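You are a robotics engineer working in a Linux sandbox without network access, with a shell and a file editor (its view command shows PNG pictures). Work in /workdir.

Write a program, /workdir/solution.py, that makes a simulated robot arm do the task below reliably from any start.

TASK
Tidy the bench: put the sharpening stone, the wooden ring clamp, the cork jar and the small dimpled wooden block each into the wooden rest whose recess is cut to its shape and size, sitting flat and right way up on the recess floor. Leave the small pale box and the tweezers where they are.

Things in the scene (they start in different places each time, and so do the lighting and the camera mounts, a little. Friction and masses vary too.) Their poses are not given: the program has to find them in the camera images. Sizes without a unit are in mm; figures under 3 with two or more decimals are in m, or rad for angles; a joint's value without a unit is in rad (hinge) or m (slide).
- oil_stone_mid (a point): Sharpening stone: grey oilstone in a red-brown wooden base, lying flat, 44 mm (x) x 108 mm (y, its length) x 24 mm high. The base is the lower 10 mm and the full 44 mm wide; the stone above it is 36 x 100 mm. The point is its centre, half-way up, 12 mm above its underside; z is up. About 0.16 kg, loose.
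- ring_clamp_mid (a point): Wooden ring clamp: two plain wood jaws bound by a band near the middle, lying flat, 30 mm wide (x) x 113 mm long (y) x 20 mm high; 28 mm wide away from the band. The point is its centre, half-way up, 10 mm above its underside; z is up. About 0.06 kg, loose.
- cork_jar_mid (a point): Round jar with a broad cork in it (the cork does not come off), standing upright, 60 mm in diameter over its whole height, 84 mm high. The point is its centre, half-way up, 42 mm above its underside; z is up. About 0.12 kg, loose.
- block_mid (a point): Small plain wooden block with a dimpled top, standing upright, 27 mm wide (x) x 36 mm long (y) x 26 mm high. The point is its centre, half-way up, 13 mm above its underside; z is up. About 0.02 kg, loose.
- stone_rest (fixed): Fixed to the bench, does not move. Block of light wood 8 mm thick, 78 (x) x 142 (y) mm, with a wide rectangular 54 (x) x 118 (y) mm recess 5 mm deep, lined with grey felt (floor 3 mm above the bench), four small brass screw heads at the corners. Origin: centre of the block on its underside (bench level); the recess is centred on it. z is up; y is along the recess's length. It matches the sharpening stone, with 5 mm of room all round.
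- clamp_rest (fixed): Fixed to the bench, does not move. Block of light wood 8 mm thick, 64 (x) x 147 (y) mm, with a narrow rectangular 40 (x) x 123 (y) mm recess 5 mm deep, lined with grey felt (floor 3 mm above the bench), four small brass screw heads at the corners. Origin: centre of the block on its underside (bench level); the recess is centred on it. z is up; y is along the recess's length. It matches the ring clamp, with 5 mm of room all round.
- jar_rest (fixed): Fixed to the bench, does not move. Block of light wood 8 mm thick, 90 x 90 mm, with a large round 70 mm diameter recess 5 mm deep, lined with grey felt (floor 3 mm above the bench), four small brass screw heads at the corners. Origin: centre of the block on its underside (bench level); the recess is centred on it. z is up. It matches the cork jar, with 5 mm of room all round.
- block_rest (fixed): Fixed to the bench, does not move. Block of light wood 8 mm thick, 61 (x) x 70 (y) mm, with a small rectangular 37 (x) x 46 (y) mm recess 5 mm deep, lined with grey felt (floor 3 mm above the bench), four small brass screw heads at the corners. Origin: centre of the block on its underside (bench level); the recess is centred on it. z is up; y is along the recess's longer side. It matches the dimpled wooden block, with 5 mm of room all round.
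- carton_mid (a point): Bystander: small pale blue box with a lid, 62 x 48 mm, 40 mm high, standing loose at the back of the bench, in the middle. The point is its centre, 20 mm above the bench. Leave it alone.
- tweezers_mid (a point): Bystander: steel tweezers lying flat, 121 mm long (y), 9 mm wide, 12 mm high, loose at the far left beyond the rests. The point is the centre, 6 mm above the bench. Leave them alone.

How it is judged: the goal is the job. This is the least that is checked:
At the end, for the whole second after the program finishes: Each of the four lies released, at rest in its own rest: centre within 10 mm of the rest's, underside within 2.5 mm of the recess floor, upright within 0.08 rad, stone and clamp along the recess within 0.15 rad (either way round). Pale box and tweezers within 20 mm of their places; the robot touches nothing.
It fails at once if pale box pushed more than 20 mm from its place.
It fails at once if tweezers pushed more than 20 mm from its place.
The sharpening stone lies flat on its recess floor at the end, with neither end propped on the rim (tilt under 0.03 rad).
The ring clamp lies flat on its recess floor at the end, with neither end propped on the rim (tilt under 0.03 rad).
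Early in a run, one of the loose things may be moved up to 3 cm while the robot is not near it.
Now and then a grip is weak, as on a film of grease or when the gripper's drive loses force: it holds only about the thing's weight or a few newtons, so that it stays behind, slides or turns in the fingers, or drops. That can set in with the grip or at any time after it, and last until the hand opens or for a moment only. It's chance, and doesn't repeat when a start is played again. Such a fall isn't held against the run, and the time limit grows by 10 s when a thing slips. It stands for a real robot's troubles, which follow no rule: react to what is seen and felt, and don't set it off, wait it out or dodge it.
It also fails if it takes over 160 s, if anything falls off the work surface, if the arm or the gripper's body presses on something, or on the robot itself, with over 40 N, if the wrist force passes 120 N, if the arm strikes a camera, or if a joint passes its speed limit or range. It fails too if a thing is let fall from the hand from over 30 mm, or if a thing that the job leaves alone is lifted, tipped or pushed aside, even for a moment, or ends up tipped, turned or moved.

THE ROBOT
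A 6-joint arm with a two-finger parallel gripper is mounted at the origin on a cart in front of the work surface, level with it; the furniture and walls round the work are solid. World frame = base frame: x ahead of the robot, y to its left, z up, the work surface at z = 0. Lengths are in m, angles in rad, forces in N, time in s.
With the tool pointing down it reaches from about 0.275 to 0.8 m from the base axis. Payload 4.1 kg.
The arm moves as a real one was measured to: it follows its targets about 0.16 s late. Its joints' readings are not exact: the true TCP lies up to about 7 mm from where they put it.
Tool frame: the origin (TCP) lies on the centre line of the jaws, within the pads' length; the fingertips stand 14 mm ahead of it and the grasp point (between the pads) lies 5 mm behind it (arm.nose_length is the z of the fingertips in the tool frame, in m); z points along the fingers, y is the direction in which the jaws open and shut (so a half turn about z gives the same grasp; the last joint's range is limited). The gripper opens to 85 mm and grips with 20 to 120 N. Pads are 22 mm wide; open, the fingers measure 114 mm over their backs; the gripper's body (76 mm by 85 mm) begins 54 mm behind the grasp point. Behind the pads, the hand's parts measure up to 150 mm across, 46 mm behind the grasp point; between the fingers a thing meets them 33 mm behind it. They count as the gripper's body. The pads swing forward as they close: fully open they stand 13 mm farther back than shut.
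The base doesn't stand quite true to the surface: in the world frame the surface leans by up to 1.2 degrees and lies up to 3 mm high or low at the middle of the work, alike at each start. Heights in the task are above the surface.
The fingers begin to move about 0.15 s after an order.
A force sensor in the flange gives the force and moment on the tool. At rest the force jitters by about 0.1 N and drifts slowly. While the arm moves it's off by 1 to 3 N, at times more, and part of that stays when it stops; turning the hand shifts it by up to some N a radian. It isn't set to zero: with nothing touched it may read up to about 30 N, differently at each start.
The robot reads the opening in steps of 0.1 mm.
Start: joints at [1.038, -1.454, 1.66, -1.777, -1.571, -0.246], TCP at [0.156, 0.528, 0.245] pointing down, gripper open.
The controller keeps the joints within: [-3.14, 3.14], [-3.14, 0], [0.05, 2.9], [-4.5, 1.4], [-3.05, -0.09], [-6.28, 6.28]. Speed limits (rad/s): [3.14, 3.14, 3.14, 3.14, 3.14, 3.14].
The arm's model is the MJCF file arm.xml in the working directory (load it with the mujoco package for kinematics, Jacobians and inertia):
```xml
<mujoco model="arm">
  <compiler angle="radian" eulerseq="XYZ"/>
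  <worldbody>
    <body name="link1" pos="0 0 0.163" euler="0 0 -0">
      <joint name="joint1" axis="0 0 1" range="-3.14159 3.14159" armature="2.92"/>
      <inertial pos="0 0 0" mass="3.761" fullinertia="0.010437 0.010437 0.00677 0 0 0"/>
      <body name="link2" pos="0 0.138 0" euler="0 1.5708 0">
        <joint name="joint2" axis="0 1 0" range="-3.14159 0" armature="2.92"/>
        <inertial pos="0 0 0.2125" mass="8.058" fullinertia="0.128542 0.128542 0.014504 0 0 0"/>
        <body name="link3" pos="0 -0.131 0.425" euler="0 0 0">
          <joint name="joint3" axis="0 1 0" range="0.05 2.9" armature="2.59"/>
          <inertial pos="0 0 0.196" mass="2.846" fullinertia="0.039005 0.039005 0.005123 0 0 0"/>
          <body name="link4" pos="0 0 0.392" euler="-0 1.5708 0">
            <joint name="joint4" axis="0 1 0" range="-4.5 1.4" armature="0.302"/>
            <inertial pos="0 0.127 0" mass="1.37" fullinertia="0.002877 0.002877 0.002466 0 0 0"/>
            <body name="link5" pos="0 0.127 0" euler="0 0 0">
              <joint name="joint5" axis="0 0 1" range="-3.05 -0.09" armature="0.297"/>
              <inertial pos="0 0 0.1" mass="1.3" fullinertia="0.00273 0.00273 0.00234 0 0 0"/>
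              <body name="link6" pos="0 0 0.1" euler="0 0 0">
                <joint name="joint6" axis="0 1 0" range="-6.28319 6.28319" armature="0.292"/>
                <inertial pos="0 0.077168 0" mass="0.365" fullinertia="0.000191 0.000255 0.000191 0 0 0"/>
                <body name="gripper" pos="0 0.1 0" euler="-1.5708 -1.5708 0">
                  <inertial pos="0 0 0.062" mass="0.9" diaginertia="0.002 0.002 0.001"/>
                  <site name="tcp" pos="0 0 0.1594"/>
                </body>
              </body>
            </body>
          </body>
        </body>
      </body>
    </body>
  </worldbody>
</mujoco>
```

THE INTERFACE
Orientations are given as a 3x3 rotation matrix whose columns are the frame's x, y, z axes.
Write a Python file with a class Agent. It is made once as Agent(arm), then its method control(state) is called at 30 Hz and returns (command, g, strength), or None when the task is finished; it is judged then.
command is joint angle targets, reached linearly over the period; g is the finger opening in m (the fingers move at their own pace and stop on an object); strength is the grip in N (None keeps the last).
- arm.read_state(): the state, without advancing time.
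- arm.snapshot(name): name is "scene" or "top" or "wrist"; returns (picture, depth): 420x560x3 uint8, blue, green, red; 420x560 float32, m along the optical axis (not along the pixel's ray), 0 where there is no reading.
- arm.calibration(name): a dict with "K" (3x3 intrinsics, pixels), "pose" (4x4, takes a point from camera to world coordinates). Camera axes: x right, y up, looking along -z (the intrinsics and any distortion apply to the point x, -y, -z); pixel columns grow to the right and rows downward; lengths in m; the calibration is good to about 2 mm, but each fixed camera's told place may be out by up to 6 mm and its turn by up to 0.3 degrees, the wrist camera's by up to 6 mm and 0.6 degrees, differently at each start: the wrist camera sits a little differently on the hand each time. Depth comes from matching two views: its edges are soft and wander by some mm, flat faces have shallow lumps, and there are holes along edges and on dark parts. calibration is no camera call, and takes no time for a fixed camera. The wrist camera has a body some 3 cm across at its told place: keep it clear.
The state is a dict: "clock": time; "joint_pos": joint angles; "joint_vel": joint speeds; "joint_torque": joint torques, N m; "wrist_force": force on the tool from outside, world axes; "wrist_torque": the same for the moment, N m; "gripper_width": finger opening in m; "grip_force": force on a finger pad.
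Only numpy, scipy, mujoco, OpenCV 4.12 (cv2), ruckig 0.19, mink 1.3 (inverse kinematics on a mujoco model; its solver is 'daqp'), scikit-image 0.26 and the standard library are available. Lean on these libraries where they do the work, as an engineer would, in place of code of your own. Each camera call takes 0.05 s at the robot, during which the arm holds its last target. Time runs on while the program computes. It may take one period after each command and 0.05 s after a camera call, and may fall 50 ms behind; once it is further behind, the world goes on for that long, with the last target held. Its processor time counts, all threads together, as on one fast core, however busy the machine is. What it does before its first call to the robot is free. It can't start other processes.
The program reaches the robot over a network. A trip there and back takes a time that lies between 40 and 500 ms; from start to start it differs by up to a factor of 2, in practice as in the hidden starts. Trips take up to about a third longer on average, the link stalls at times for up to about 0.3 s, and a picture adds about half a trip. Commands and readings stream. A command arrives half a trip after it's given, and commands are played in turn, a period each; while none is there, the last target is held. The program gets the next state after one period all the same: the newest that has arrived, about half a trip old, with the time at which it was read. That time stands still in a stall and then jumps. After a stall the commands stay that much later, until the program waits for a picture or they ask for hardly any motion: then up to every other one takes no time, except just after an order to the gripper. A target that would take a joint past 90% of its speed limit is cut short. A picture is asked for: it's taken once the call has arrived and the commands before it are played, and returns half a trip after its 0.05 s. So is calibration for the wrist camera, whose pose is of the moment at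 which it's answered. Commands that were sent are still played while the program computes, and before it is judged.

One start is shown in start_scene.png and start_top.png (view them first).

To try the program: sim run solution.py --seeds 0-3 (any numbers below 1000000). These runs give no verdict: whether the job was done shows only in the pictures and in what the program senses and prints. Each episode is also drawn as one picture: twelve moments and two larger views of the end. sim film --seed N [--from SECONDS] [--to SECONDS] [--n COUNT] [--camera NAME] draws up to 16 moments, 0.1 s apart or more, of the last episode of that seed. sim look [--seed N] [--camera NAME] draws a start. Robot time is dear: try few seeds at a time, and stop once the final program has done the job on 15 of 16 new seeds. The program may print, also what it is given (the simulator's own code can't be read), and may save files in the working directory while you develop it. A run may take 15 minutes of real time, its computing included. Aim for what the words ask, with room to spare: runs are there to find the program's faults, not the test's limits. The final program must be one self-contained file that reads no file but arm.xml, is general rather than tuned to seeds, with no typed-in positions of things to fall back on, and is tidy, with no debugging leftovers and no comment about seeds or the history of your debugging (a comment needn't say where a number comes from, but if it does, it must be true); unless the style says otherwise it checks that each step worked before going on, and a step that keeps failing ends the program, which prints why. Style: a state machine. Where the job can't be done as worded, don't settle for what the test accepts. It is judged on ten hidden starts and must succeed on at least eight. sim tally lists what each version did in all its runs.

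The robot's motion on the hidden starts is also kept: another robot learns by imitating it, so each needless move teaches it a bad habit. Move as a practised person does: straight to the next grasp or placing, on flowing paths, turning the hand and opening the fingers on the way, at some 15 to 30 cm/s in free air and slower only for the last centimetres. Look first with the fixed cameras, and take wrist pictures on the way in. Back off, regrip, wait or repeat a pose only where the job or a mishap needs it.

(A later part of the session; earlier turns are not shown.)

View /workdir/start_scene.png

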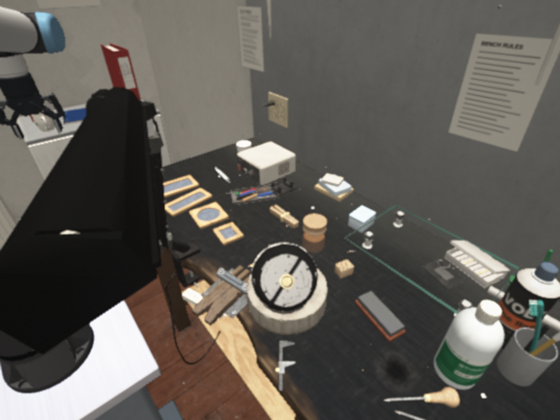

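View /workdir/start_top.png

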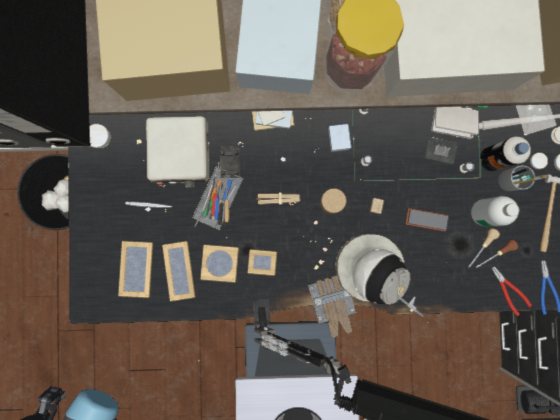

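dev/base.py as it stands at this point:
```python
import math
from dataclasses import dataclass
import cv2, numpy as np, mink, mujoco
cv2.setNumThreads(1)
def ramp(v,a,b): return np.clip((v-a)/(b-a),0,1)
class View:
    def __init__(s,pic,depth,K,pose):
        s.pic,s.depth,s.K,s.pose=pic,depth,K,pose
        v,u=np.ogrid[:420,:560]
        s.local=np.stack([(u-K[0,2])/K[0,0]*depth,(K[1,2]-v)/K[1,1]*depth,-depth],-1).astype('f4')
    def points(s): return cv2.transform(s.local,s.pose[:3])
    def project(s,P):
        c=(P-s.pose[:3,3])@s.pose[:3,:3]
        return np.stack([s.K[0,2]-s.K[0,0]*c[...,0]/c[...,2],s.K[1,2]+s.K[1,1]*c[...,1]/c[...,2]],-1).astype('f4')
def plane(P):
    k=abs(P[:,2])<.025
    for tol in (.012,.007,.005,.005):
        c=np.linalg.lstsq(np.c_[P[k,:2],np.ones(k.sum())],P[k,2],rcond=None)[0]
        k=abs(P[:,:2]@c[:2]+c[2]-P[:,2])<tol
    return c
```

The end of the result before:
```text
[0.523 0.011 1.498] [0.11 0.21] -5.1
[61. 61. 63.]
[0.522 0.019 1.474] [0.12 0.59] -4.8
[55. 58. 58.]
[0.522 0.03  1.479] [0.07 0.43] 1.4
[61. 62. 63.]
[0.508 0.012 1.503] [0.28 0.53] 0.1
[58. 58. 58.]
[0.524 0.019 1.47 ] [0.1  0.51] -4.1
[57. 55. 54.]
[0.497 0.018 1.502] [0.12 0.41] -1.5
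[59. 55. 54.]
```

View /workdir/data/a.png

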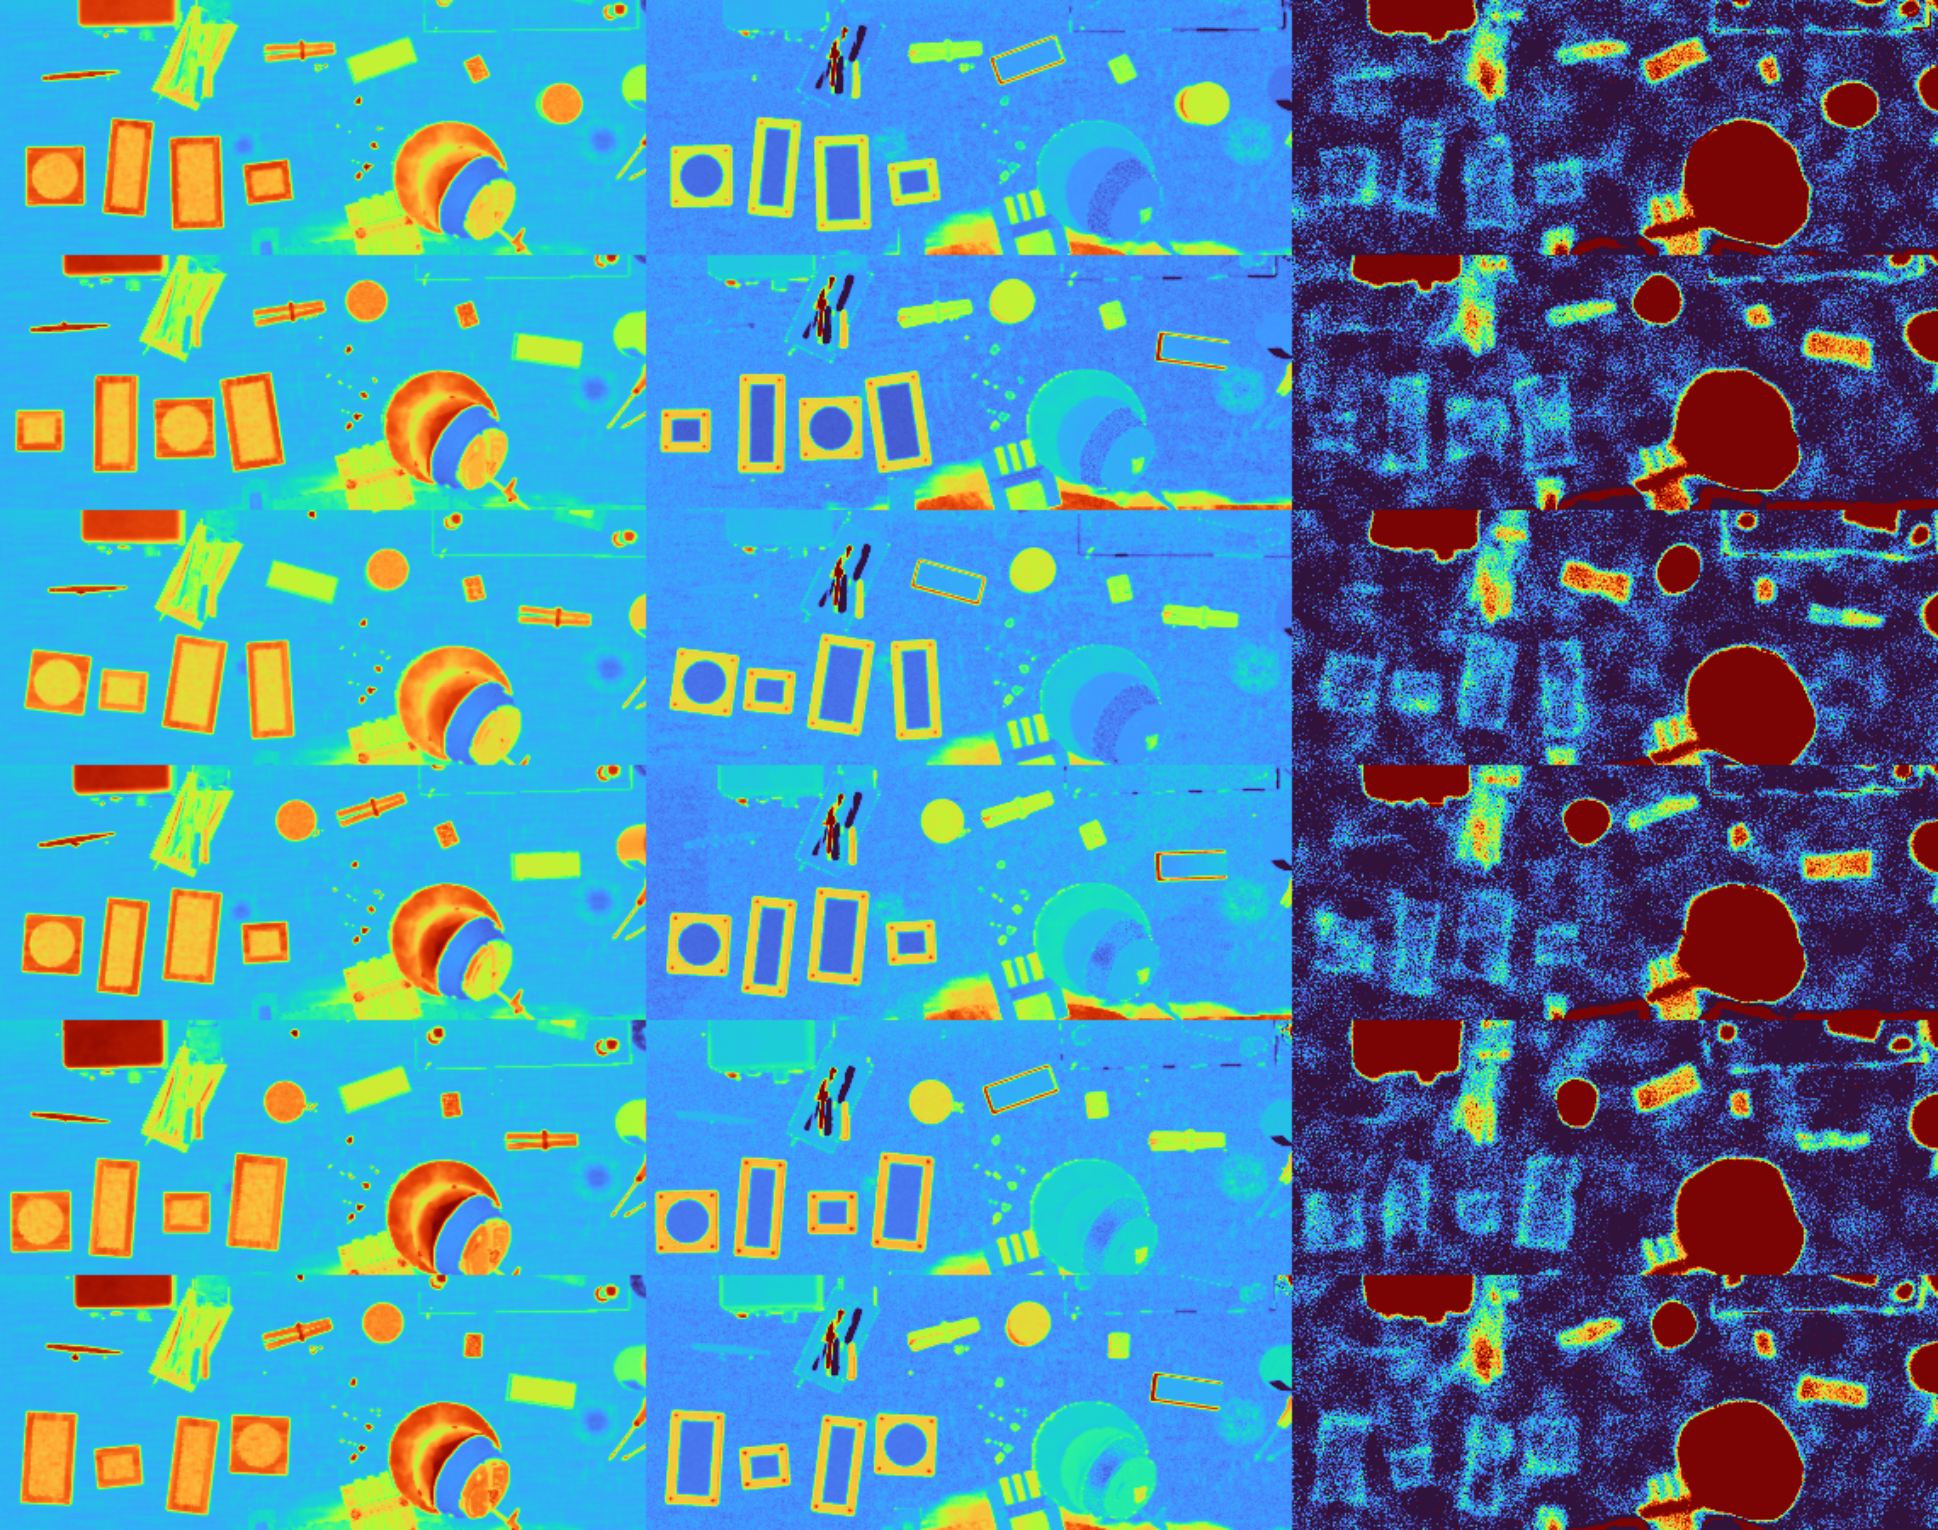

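```bash
cd /workdir; cat > dev/probe.py <<'E'
import numpy as np, pickle, mujoco
M=mujoco.MjModel.from_xml_path('arm.xml');d=mujoco.MjData(M)
def fk(q):
    d.qpos[:]=q;mujoco.mj_kinematics(M,d);mujoco.mj_comPos(M,d);T=np.eye(4);T[:3,3]=d.site_xpos[0];T[:3,:3]=d.site_xmat[0].reshape(3,3);return T
def ik(p,q):
    c,s=np.cos(p[3]),np.sin(p[3]);R=np.array([[c,s,0],[s,-c,0],[0,0,-1]]);J=np.zeros((6,6))
    for _ in range(3):
        T=fk(q);mujoco.mj_jacSite(M,d,J[:3],J[3:],0)
        q=q+np.linalg.solve(J,np.r_[p[:3]-T[:3,3],.5*np.cross(T[:3,:3].T,R.T).sum(0)])
    return q
class Agent:
    def __init__(s,arm): s.arm=arm;s.gen=s.run();s.log=[];s.pics=[];s.g=.085
    def control(s,st):
        s.st=st;r=next(s.gen,None)
        if r is None: pickle.dump((s.log,s.pics),open('data/probe.pkl','wb'));return None
        s.log.append((st,s.q.copy(),s.g));return s.q,s.g,40
    def go(s,p,v):
        p=np.array(p);a=s.p;n=int(max(np.linalg.norm((p-a)[:3])/v*1.9,abs(p[3]-a[3])/.8,.6)*30)
        for i in range(1,n+1):
            t=i/n;s.p=a+(p-a)*t**3*(10-15*t+6*t*t);s.q=ik(s.p,s.q);yield 1
            fk(s.st['joint_pos']);d.qvel[:]=0;mujoco.mj_forward(M,d)
            e=s.st['joint_torque']-d.qfrc_bias
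            if abs(e[:3]).max()>22: print('torque',e,s.p);s.bad=True;return
    def pic(s,tag):
        a=s.arm.read_state();im=s.arm.snapshot('wrist');b=s.arm.read_state();c=s.arm.calibration('wrist');e=s.arm.read_state()
        f=lambda q:((fk(q)[:3,3]-s.p[:3])*1e3).round(2)
        print(tag,a['clock'],b['clock'],e['clock'],f(a['joint_pos']),f(b['joint_pos']),f(e['joint_pos']))
        im2=s.arm.snapshot('wrist')
        s.pics.append((tag,im,im2,c,fk(e['joint_pos']),fk(b['joint_pos'])))
    def run(s):
        s.bad=False;s.q=s.st['joint_pos'];T=fk(s.q);s.p=np.r_[T[:3,3],np.arctan2(T[1,0],T[0,0])]
        c=s.arm.calibration('top');s.pic('start')
        def at(u,v,z):
            u=60+(u-920)/2;v=90+v/2;K=c['K'];r=c['pose'][:3,:3]@[(u-K[0,2])/K[0,0],(K[1,2]-v)/K[1,1],-1];o=c['pose'][:3,3]
            return (o+r*(z-o[2])/r[2])[:2]
        for tag,u,v,h,yaw,sp in [('rb',1066,346,.01,0,.25),('rj',1237,343,.03,0,.25),('rs',1317,336,.01,0,.2),('clamp',1360,208,.05,1.7,.12),('jar',1451,194,.084,1.57,.08),('block',1569,210,.07,1.85,.08),('stone',1664,252,.024,1.45,.08)]:
            yield from s.go([*at(u,v,h),h+.07,yaw],sp)
            if s.bad: return
            s.pic(tag)
            if tag=='block': s.top=s.arm.snapshot('top');s.pics.append(('top',s.top,s.arm.snapshot('scene'),c,None,None))
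        for g in (.06,.036,0.,.05):
            s.g=g
            for _ in range(20): yield 1
            s.pic('g%g'%g)
E
sim run dev/probe.py --seeds 1
```

```text
seed 1: stopped at 7.92 s: the arm or the gripper's body pressed on something with over 40 N (arm forearm on work_lamp_c5) (7.92 s)
  peaks (forces smoothed over 0.04 s; joint_speed as a share of its limit): {'wrist_N': 2.64, 'joint_speed': 0.18}
  printed:
    start 0.0 0.2333 0.425 [0. 0. 0.] [0. 0. 0.] [0. 0. 0.]
    rb 3.3583 3.7167 3.9167 [-7.69  2.84  4.57] [-0.21  0.05  0.09] [-0.02  0.01  0.  ]
    rj 5.9667 6.3417 6.525 [ 0.17 17.44 -1.47] [ 0.03  0.37 -0.02] [0.   0.04 0.  ]
seed 1 drawn, picture: /workdir/pics/film_7_1.png
1 run
```

View /workdir/pics/film_7_1.png

```bash
cd /workdir; sim film --seed 1 --from 7.0 --to 7.92 --n 4 --camera top;  sim film --seed 1 --from 7.0 --to 7.92 --n 4 --camera scene; sim film --seed 1 --from 7.0 --to 7.92 --n 4 --camera wrist; ls data
```

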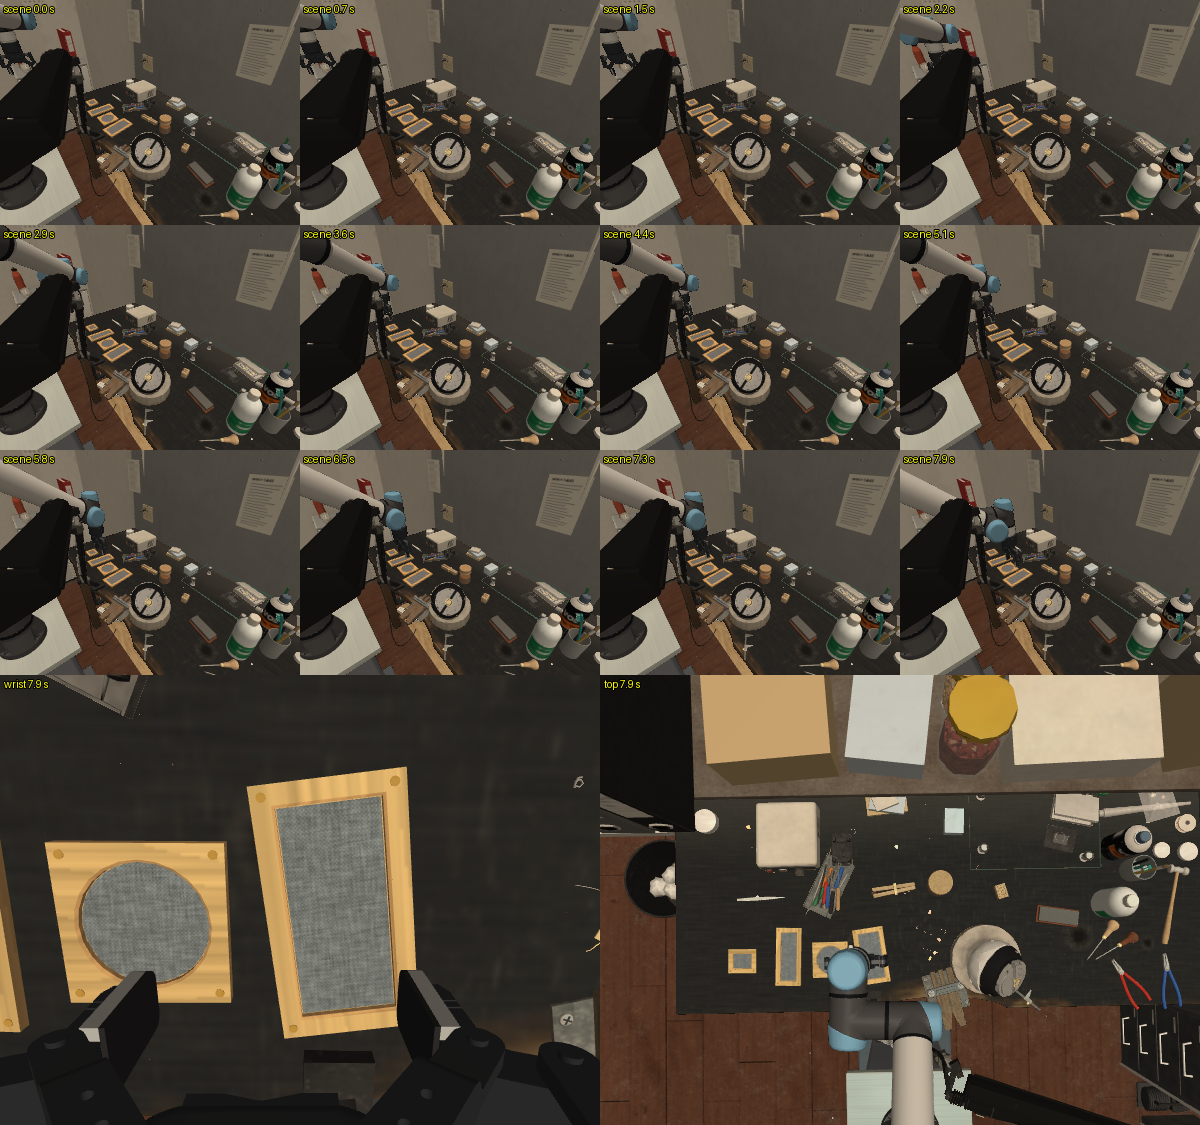

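```text
picture: /workdir/pics/part_0_1.png
picture: /workdir/pics/part_1_1.png
picture: /workdir/pics/part_2_1.png
a.png
b.png
cap_1799214848337.pkl
cap_1799214848579.pkl
cap_1799214848842.pkl
cap_1799214849038.pkl
cap_1799214866442.pkl
cap_1799214867418.pkl
tops.png
```

View /workdir/pics/part_0_1.png

```bash
cd /workdir; cat > dev/v4.py <<'E'
import pickle,glob,sys; sys.path.insert(0,'dev')
from base import *
D=[pickle.load(open(f,'rb')) for f in sorted(glob.glob('data/cap_*.pkl'))]
S=1500
ims=[np.full((900,1000,3),255,'u1') for _ in range(3)]
cols=[(255,0,0),(0,160,0),(0,0,255),(0,0,0),(200,0,200),(0,160,200)]
for i,d in enumerate(D):
  for c in ['top','scene']:
    (im,z),cal=d[c];P=View(im,z,cal['K'],cal['pose']).points()
    ok=(z>0)&(cv2.dilate(z,np.ones((3,3)))-cv2.erode(z,np.ones((3,3)))<.04);P=P[ok]
    P=P[(P[:,0]<.34)&(P[:,0]>.08)&(P[:,1]<.14)&(P[:,1]>-.5)&(P[:,2]>.05)&(P[:,2]<.59)]
    x,y,z=P.T;col=cols[0] if c=='top' else cols[2]
    ims[0][((.5-x)*S).astype(int),((.15-y)*S).astype(int)]=col
    ims[1][((.6-z)*S).astype(int),((.15-y)*S).astype(int)]=col
    ims[2][((.6-z)*S).astype(int),((x)*S).astype(int)]=col
for im in ims:
    for k in range(0,1000,75): im[k:k+1]=200;im[:,k]=200
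a=cv2.resize(np.clip((D[1]['top'][0][0][270:420,230:510]/255.)**.5*255,0,255).astype('u1'),(1000,536),interpolation=cv2.INTER_CUBIC)
b=cv2.resize(np.clip((D[1]['scene'][0][0][60:400,0:240]/255.)**.5*255,0,255).astype('u1'),(635,900),interpolation=cv2.INTER_CUBIC)
ims[2][:,600:]=b[:,235:];ims[0][:300]=255
e=np.full((900,1000,3),255,'u1');e[:536]=a
cv2.imwrite('data/a.png',np.vstack([np.hstack([ims[0],e]),np.hstack(ims[1:])]))
E
python dev/v4.py
```

View /workdir/data/a.png

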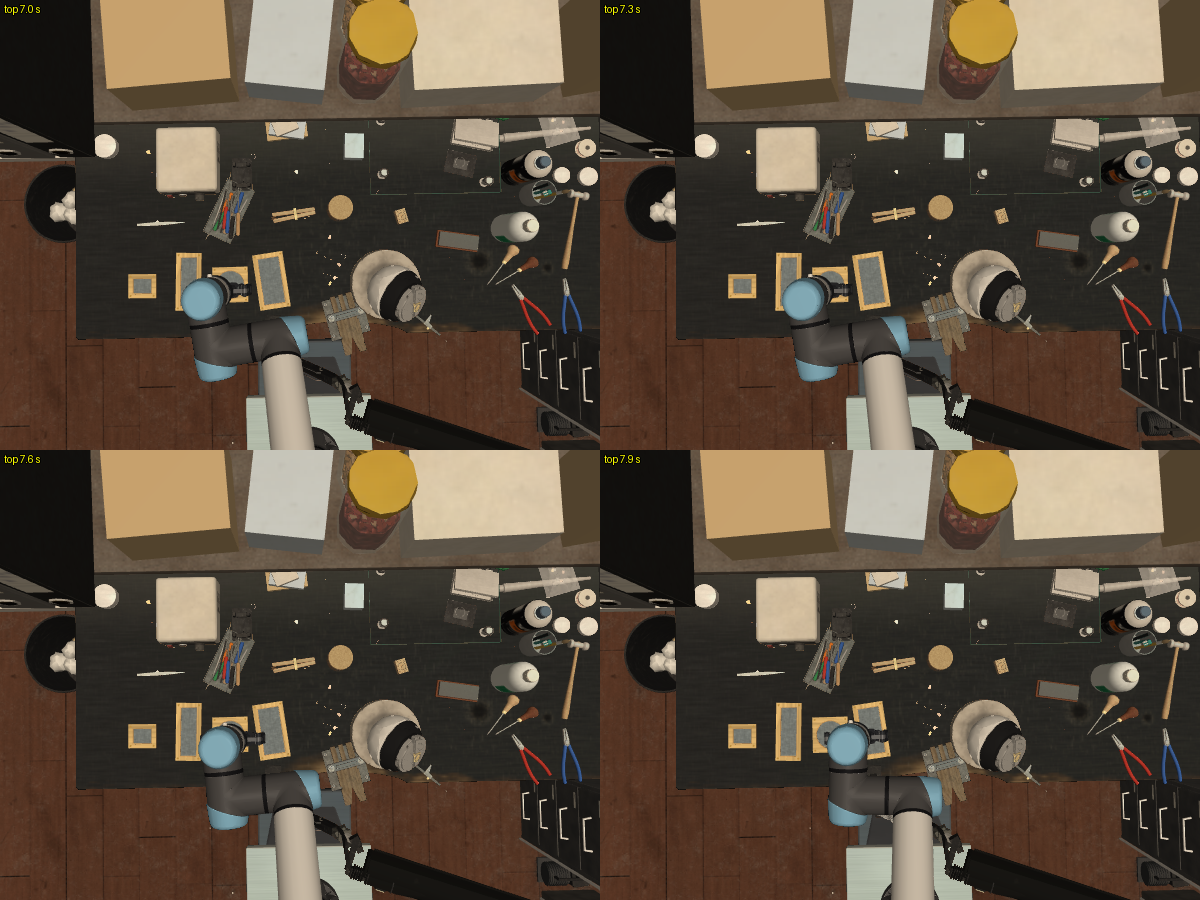

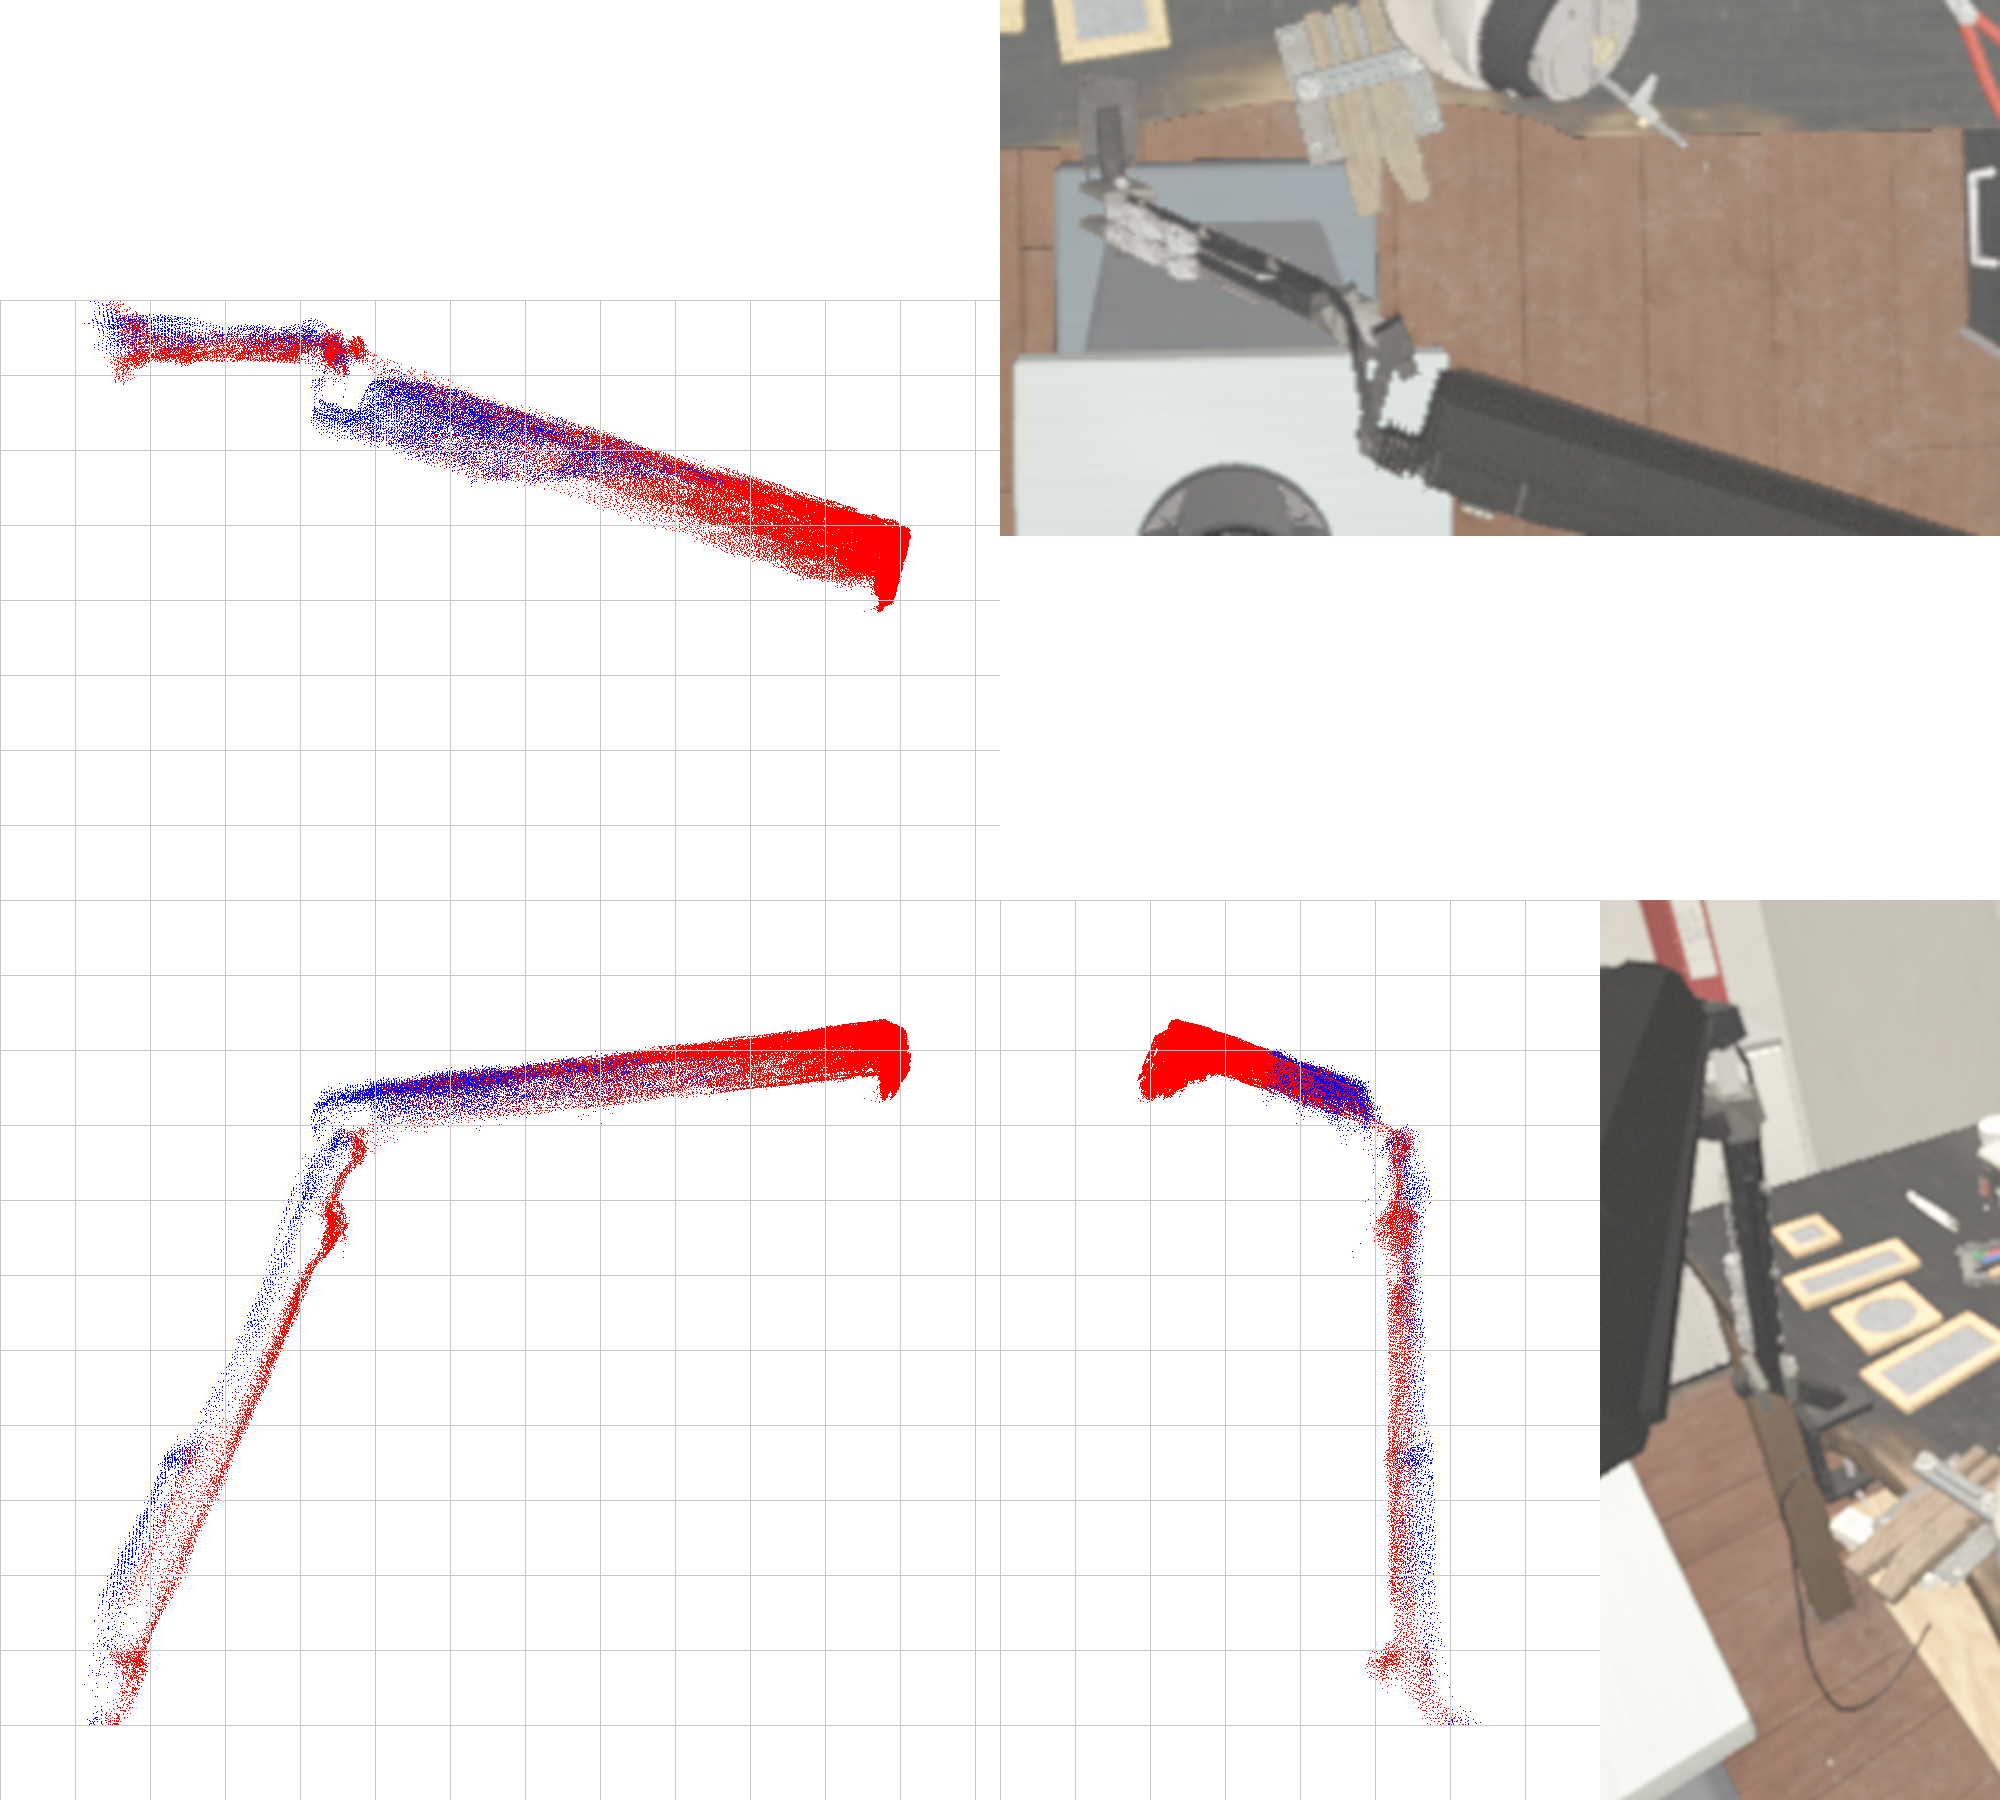

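```bash
cd /workdir; cat > dev/geo.py <<'E'
import pickle,glob,sys; sys.path.insert(0,'dev')
from base import *
from scipy import ndimage
D=[pickle.load(open(f,'rb')) for f in sorted(glob.glob('data/cap_*.pkl'))]
PP=[]
for d in D[:1]+D[2:4]:
  for c in ['top','scene']:
    (im,z),cal=d[c];P=View(im,z,cal['K'],cal['pose']).points()
    ok=(z>0)&(cv2.dilate(z,np.ones((3,3)))-cv2.erode(z,np.ones((3,3)))<.04);P=P[ok]
    lamp=(P[:,0]<.31)&(P[:,0]>.085)&(P[:,1]<.14)&(P[:,2]>.05)
    rest=(P[:,0]>.31)&(P[:,2]>.1)
    PP.append(P[lamp|rest])
P=np.vstack(PP);lo=np.array([-.6,-.9,-.1]);res=.006;shape=(270,300,190)
I=np.round((P-lo)/res).astype(int);I=I[((I>=0)&(I<shape)).all(1)]
occ=np.zeros(shape,int);np.add.at(occ,tuple(I.T),1);occ=occ>=2
E=ndimage.distance_transform_edt(~occ).astype('f4')*res
np.save('data/edt.npy',E)
E
cat > dev/kin.py <<'E'
import numpy as np
from scipy import ndimage
E=np.load('data/edt.npy');lo=np.array([-.6,-.9,-.1]);res=.006
def dist(P): return ndimage.map_coordinates(E,np.moveaxis((P-lo)/res,-1,0),order=1,mode='nearest')
def armclear(q1,q2,q3,parts=False):
    f=np.stack([np.cos(q1),np.sin(q1),0*q1],-1);l=np.stack([-np.sin(q1),np.cos(q1),0*q1],-1);z=np.array([0,0,1.])
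    S=z*.163;El=S+.425*(f*np.cos(q2)[...,None]-z*np.sin(q2)[...,None]);W=El+.392*(f*np.cos(q2+q3)[...,None]-z*np.sin(q2+q3)[...,None])
    out=[]
    for a,b,r,n in [(S+.138*l,El+.138*l,.05,14),(El+.027*l,El+.147*l,.055,5),(El+.007*l,W+.007*l,.038,20),(W-.013*l,W+.127*l,.04,6)]:
        out.append(np.min([dist(a+(b-a)*t) for t in np.linspace(0,1,n)],0)-r)
    return np.array(out) if parts else np.min(out,0)
def ik(p,zt):
    # tcp p, tool axis zt -> q1,q2,q3
    w=p-zt*.2594;r=np.hypot(w[...,0],w[...,1]);q1=np.arctan2(w[...,1],w[...,0])-np.arcsin(.134/r)
    f=np.stack([np.cos(q1),np.sin(q1),0*q1],-1);l=np.stack([-np.sin(q1),np.cos(q1),0*q1],-1)
    a=np.cross(zt,l);a/=np.linalg.norm(a,axis=-1,keepdims=True)
    W=w-.1*a;x=(W*f).sum(-1);h=W[...,2]-.163;d2=x*x+h*h
    q3=np.arccos((d2-.425**2-.392**2)/(2*.425*.392));q2=-np.arctan2(h,x)-np.arctan2(.392*np.sin(q3),.425+.392*np.cos(q3))
    return q1,q2,q3
E
cat > dev/s1.py <<'E'
import sys; sys.path.insert(0,'dev')
from kin import *
import cv2
dn=np.array([0,0,-1.])
print(ik(np.array([.1556,.5275,.2453]),dn))
for y in (.17,.15,.14,.13): 
    q=ik(np.array([.445,y,.082]),dn);print(y,np.round(q,2),armclear(*q,True).round(3))
rows=[]
for p in [(.44,.1,.02),(.62,.04,.02),(.62,-.08,.02),(.6,-.23,.02),(.54,-.36,.02)]:
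    a,b=np.mgrid[1.3:-1.3:131j,1.3:-1.3:131j];t=np.hypot(a,b)+1e-9
    zt=np.stack([-np.sin(t)*a/t,-np.sin(t)*b/t,-np.cos(t)],-1) # hand leans to (a,b)
    q=ik(np.array(p),zt);c=armclear(*[np.nan_to_num(k) for k in q]);c[np.isnan(q[2])]=-1
    im=cv2.applyColorMap(np.clip(c/.06*255,0,255).astype('u1'),cv2.COLORMAP_TURBO);im[c<0]=0;im=cv2.resize(im,None,fx=3,fy=3)
    for r in (15,30,45,60): cv2.circle(im,(196,196),int(np.radians(r)*150),(255,255,255))
    rows.append(im)
    for m in (0,.015,.03):
        k=np.argmin(np.where(c>m,t,9));print(p,m,np.degrees([t.flat[k],a.flat[k],b.flat[k]]).round(),[round(x.flat[k],2) for x in q])
cv2.imwrite('data/a.png',np.hstack(rows))
E
python dev/geo.py; python dev/s1.py 2>&1 | grep -v Warn
```

View /workdir/data/a.png

```text
(np.float64(1.0378278873047369), np.float64(-1.453525383748378), np.float64(1.6600436868147581))
Traceback (most recent call last):
  File "/workdir/dev/s1.py", line 7, in <module>
    q=ik(np.array([.445,y,.082]),dn);print(y,np.round(q,2),armclear(*q,True).round(3))
                                                           ~~~~~~~~^^^^^^^^^
  File "/workdir/dev/kin.py", line 10, in armclear
    out.append(np.min([dist(a+(b-a)*t) for t in np.linspace(0,1,n)],0)-r)
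                       ~~~~^^^^^^^^^^^
  File "/workdir/dev/kin.py", line 4, in dist
    def dist(P): return ndimage.map_coordinates(E,np.moveaxis((P-lo)/res,-1,0),order=1,mode='nearest')
                        ~~~~~~~~~~~~~~~~~~~~~~~^^^^^^^^^^^^^^^^^^^^^^^^^^^^^^^^^^^^^^^^^^^^^^^^^^^^^^^
RuntimeError: input and output rank must be > 0
```

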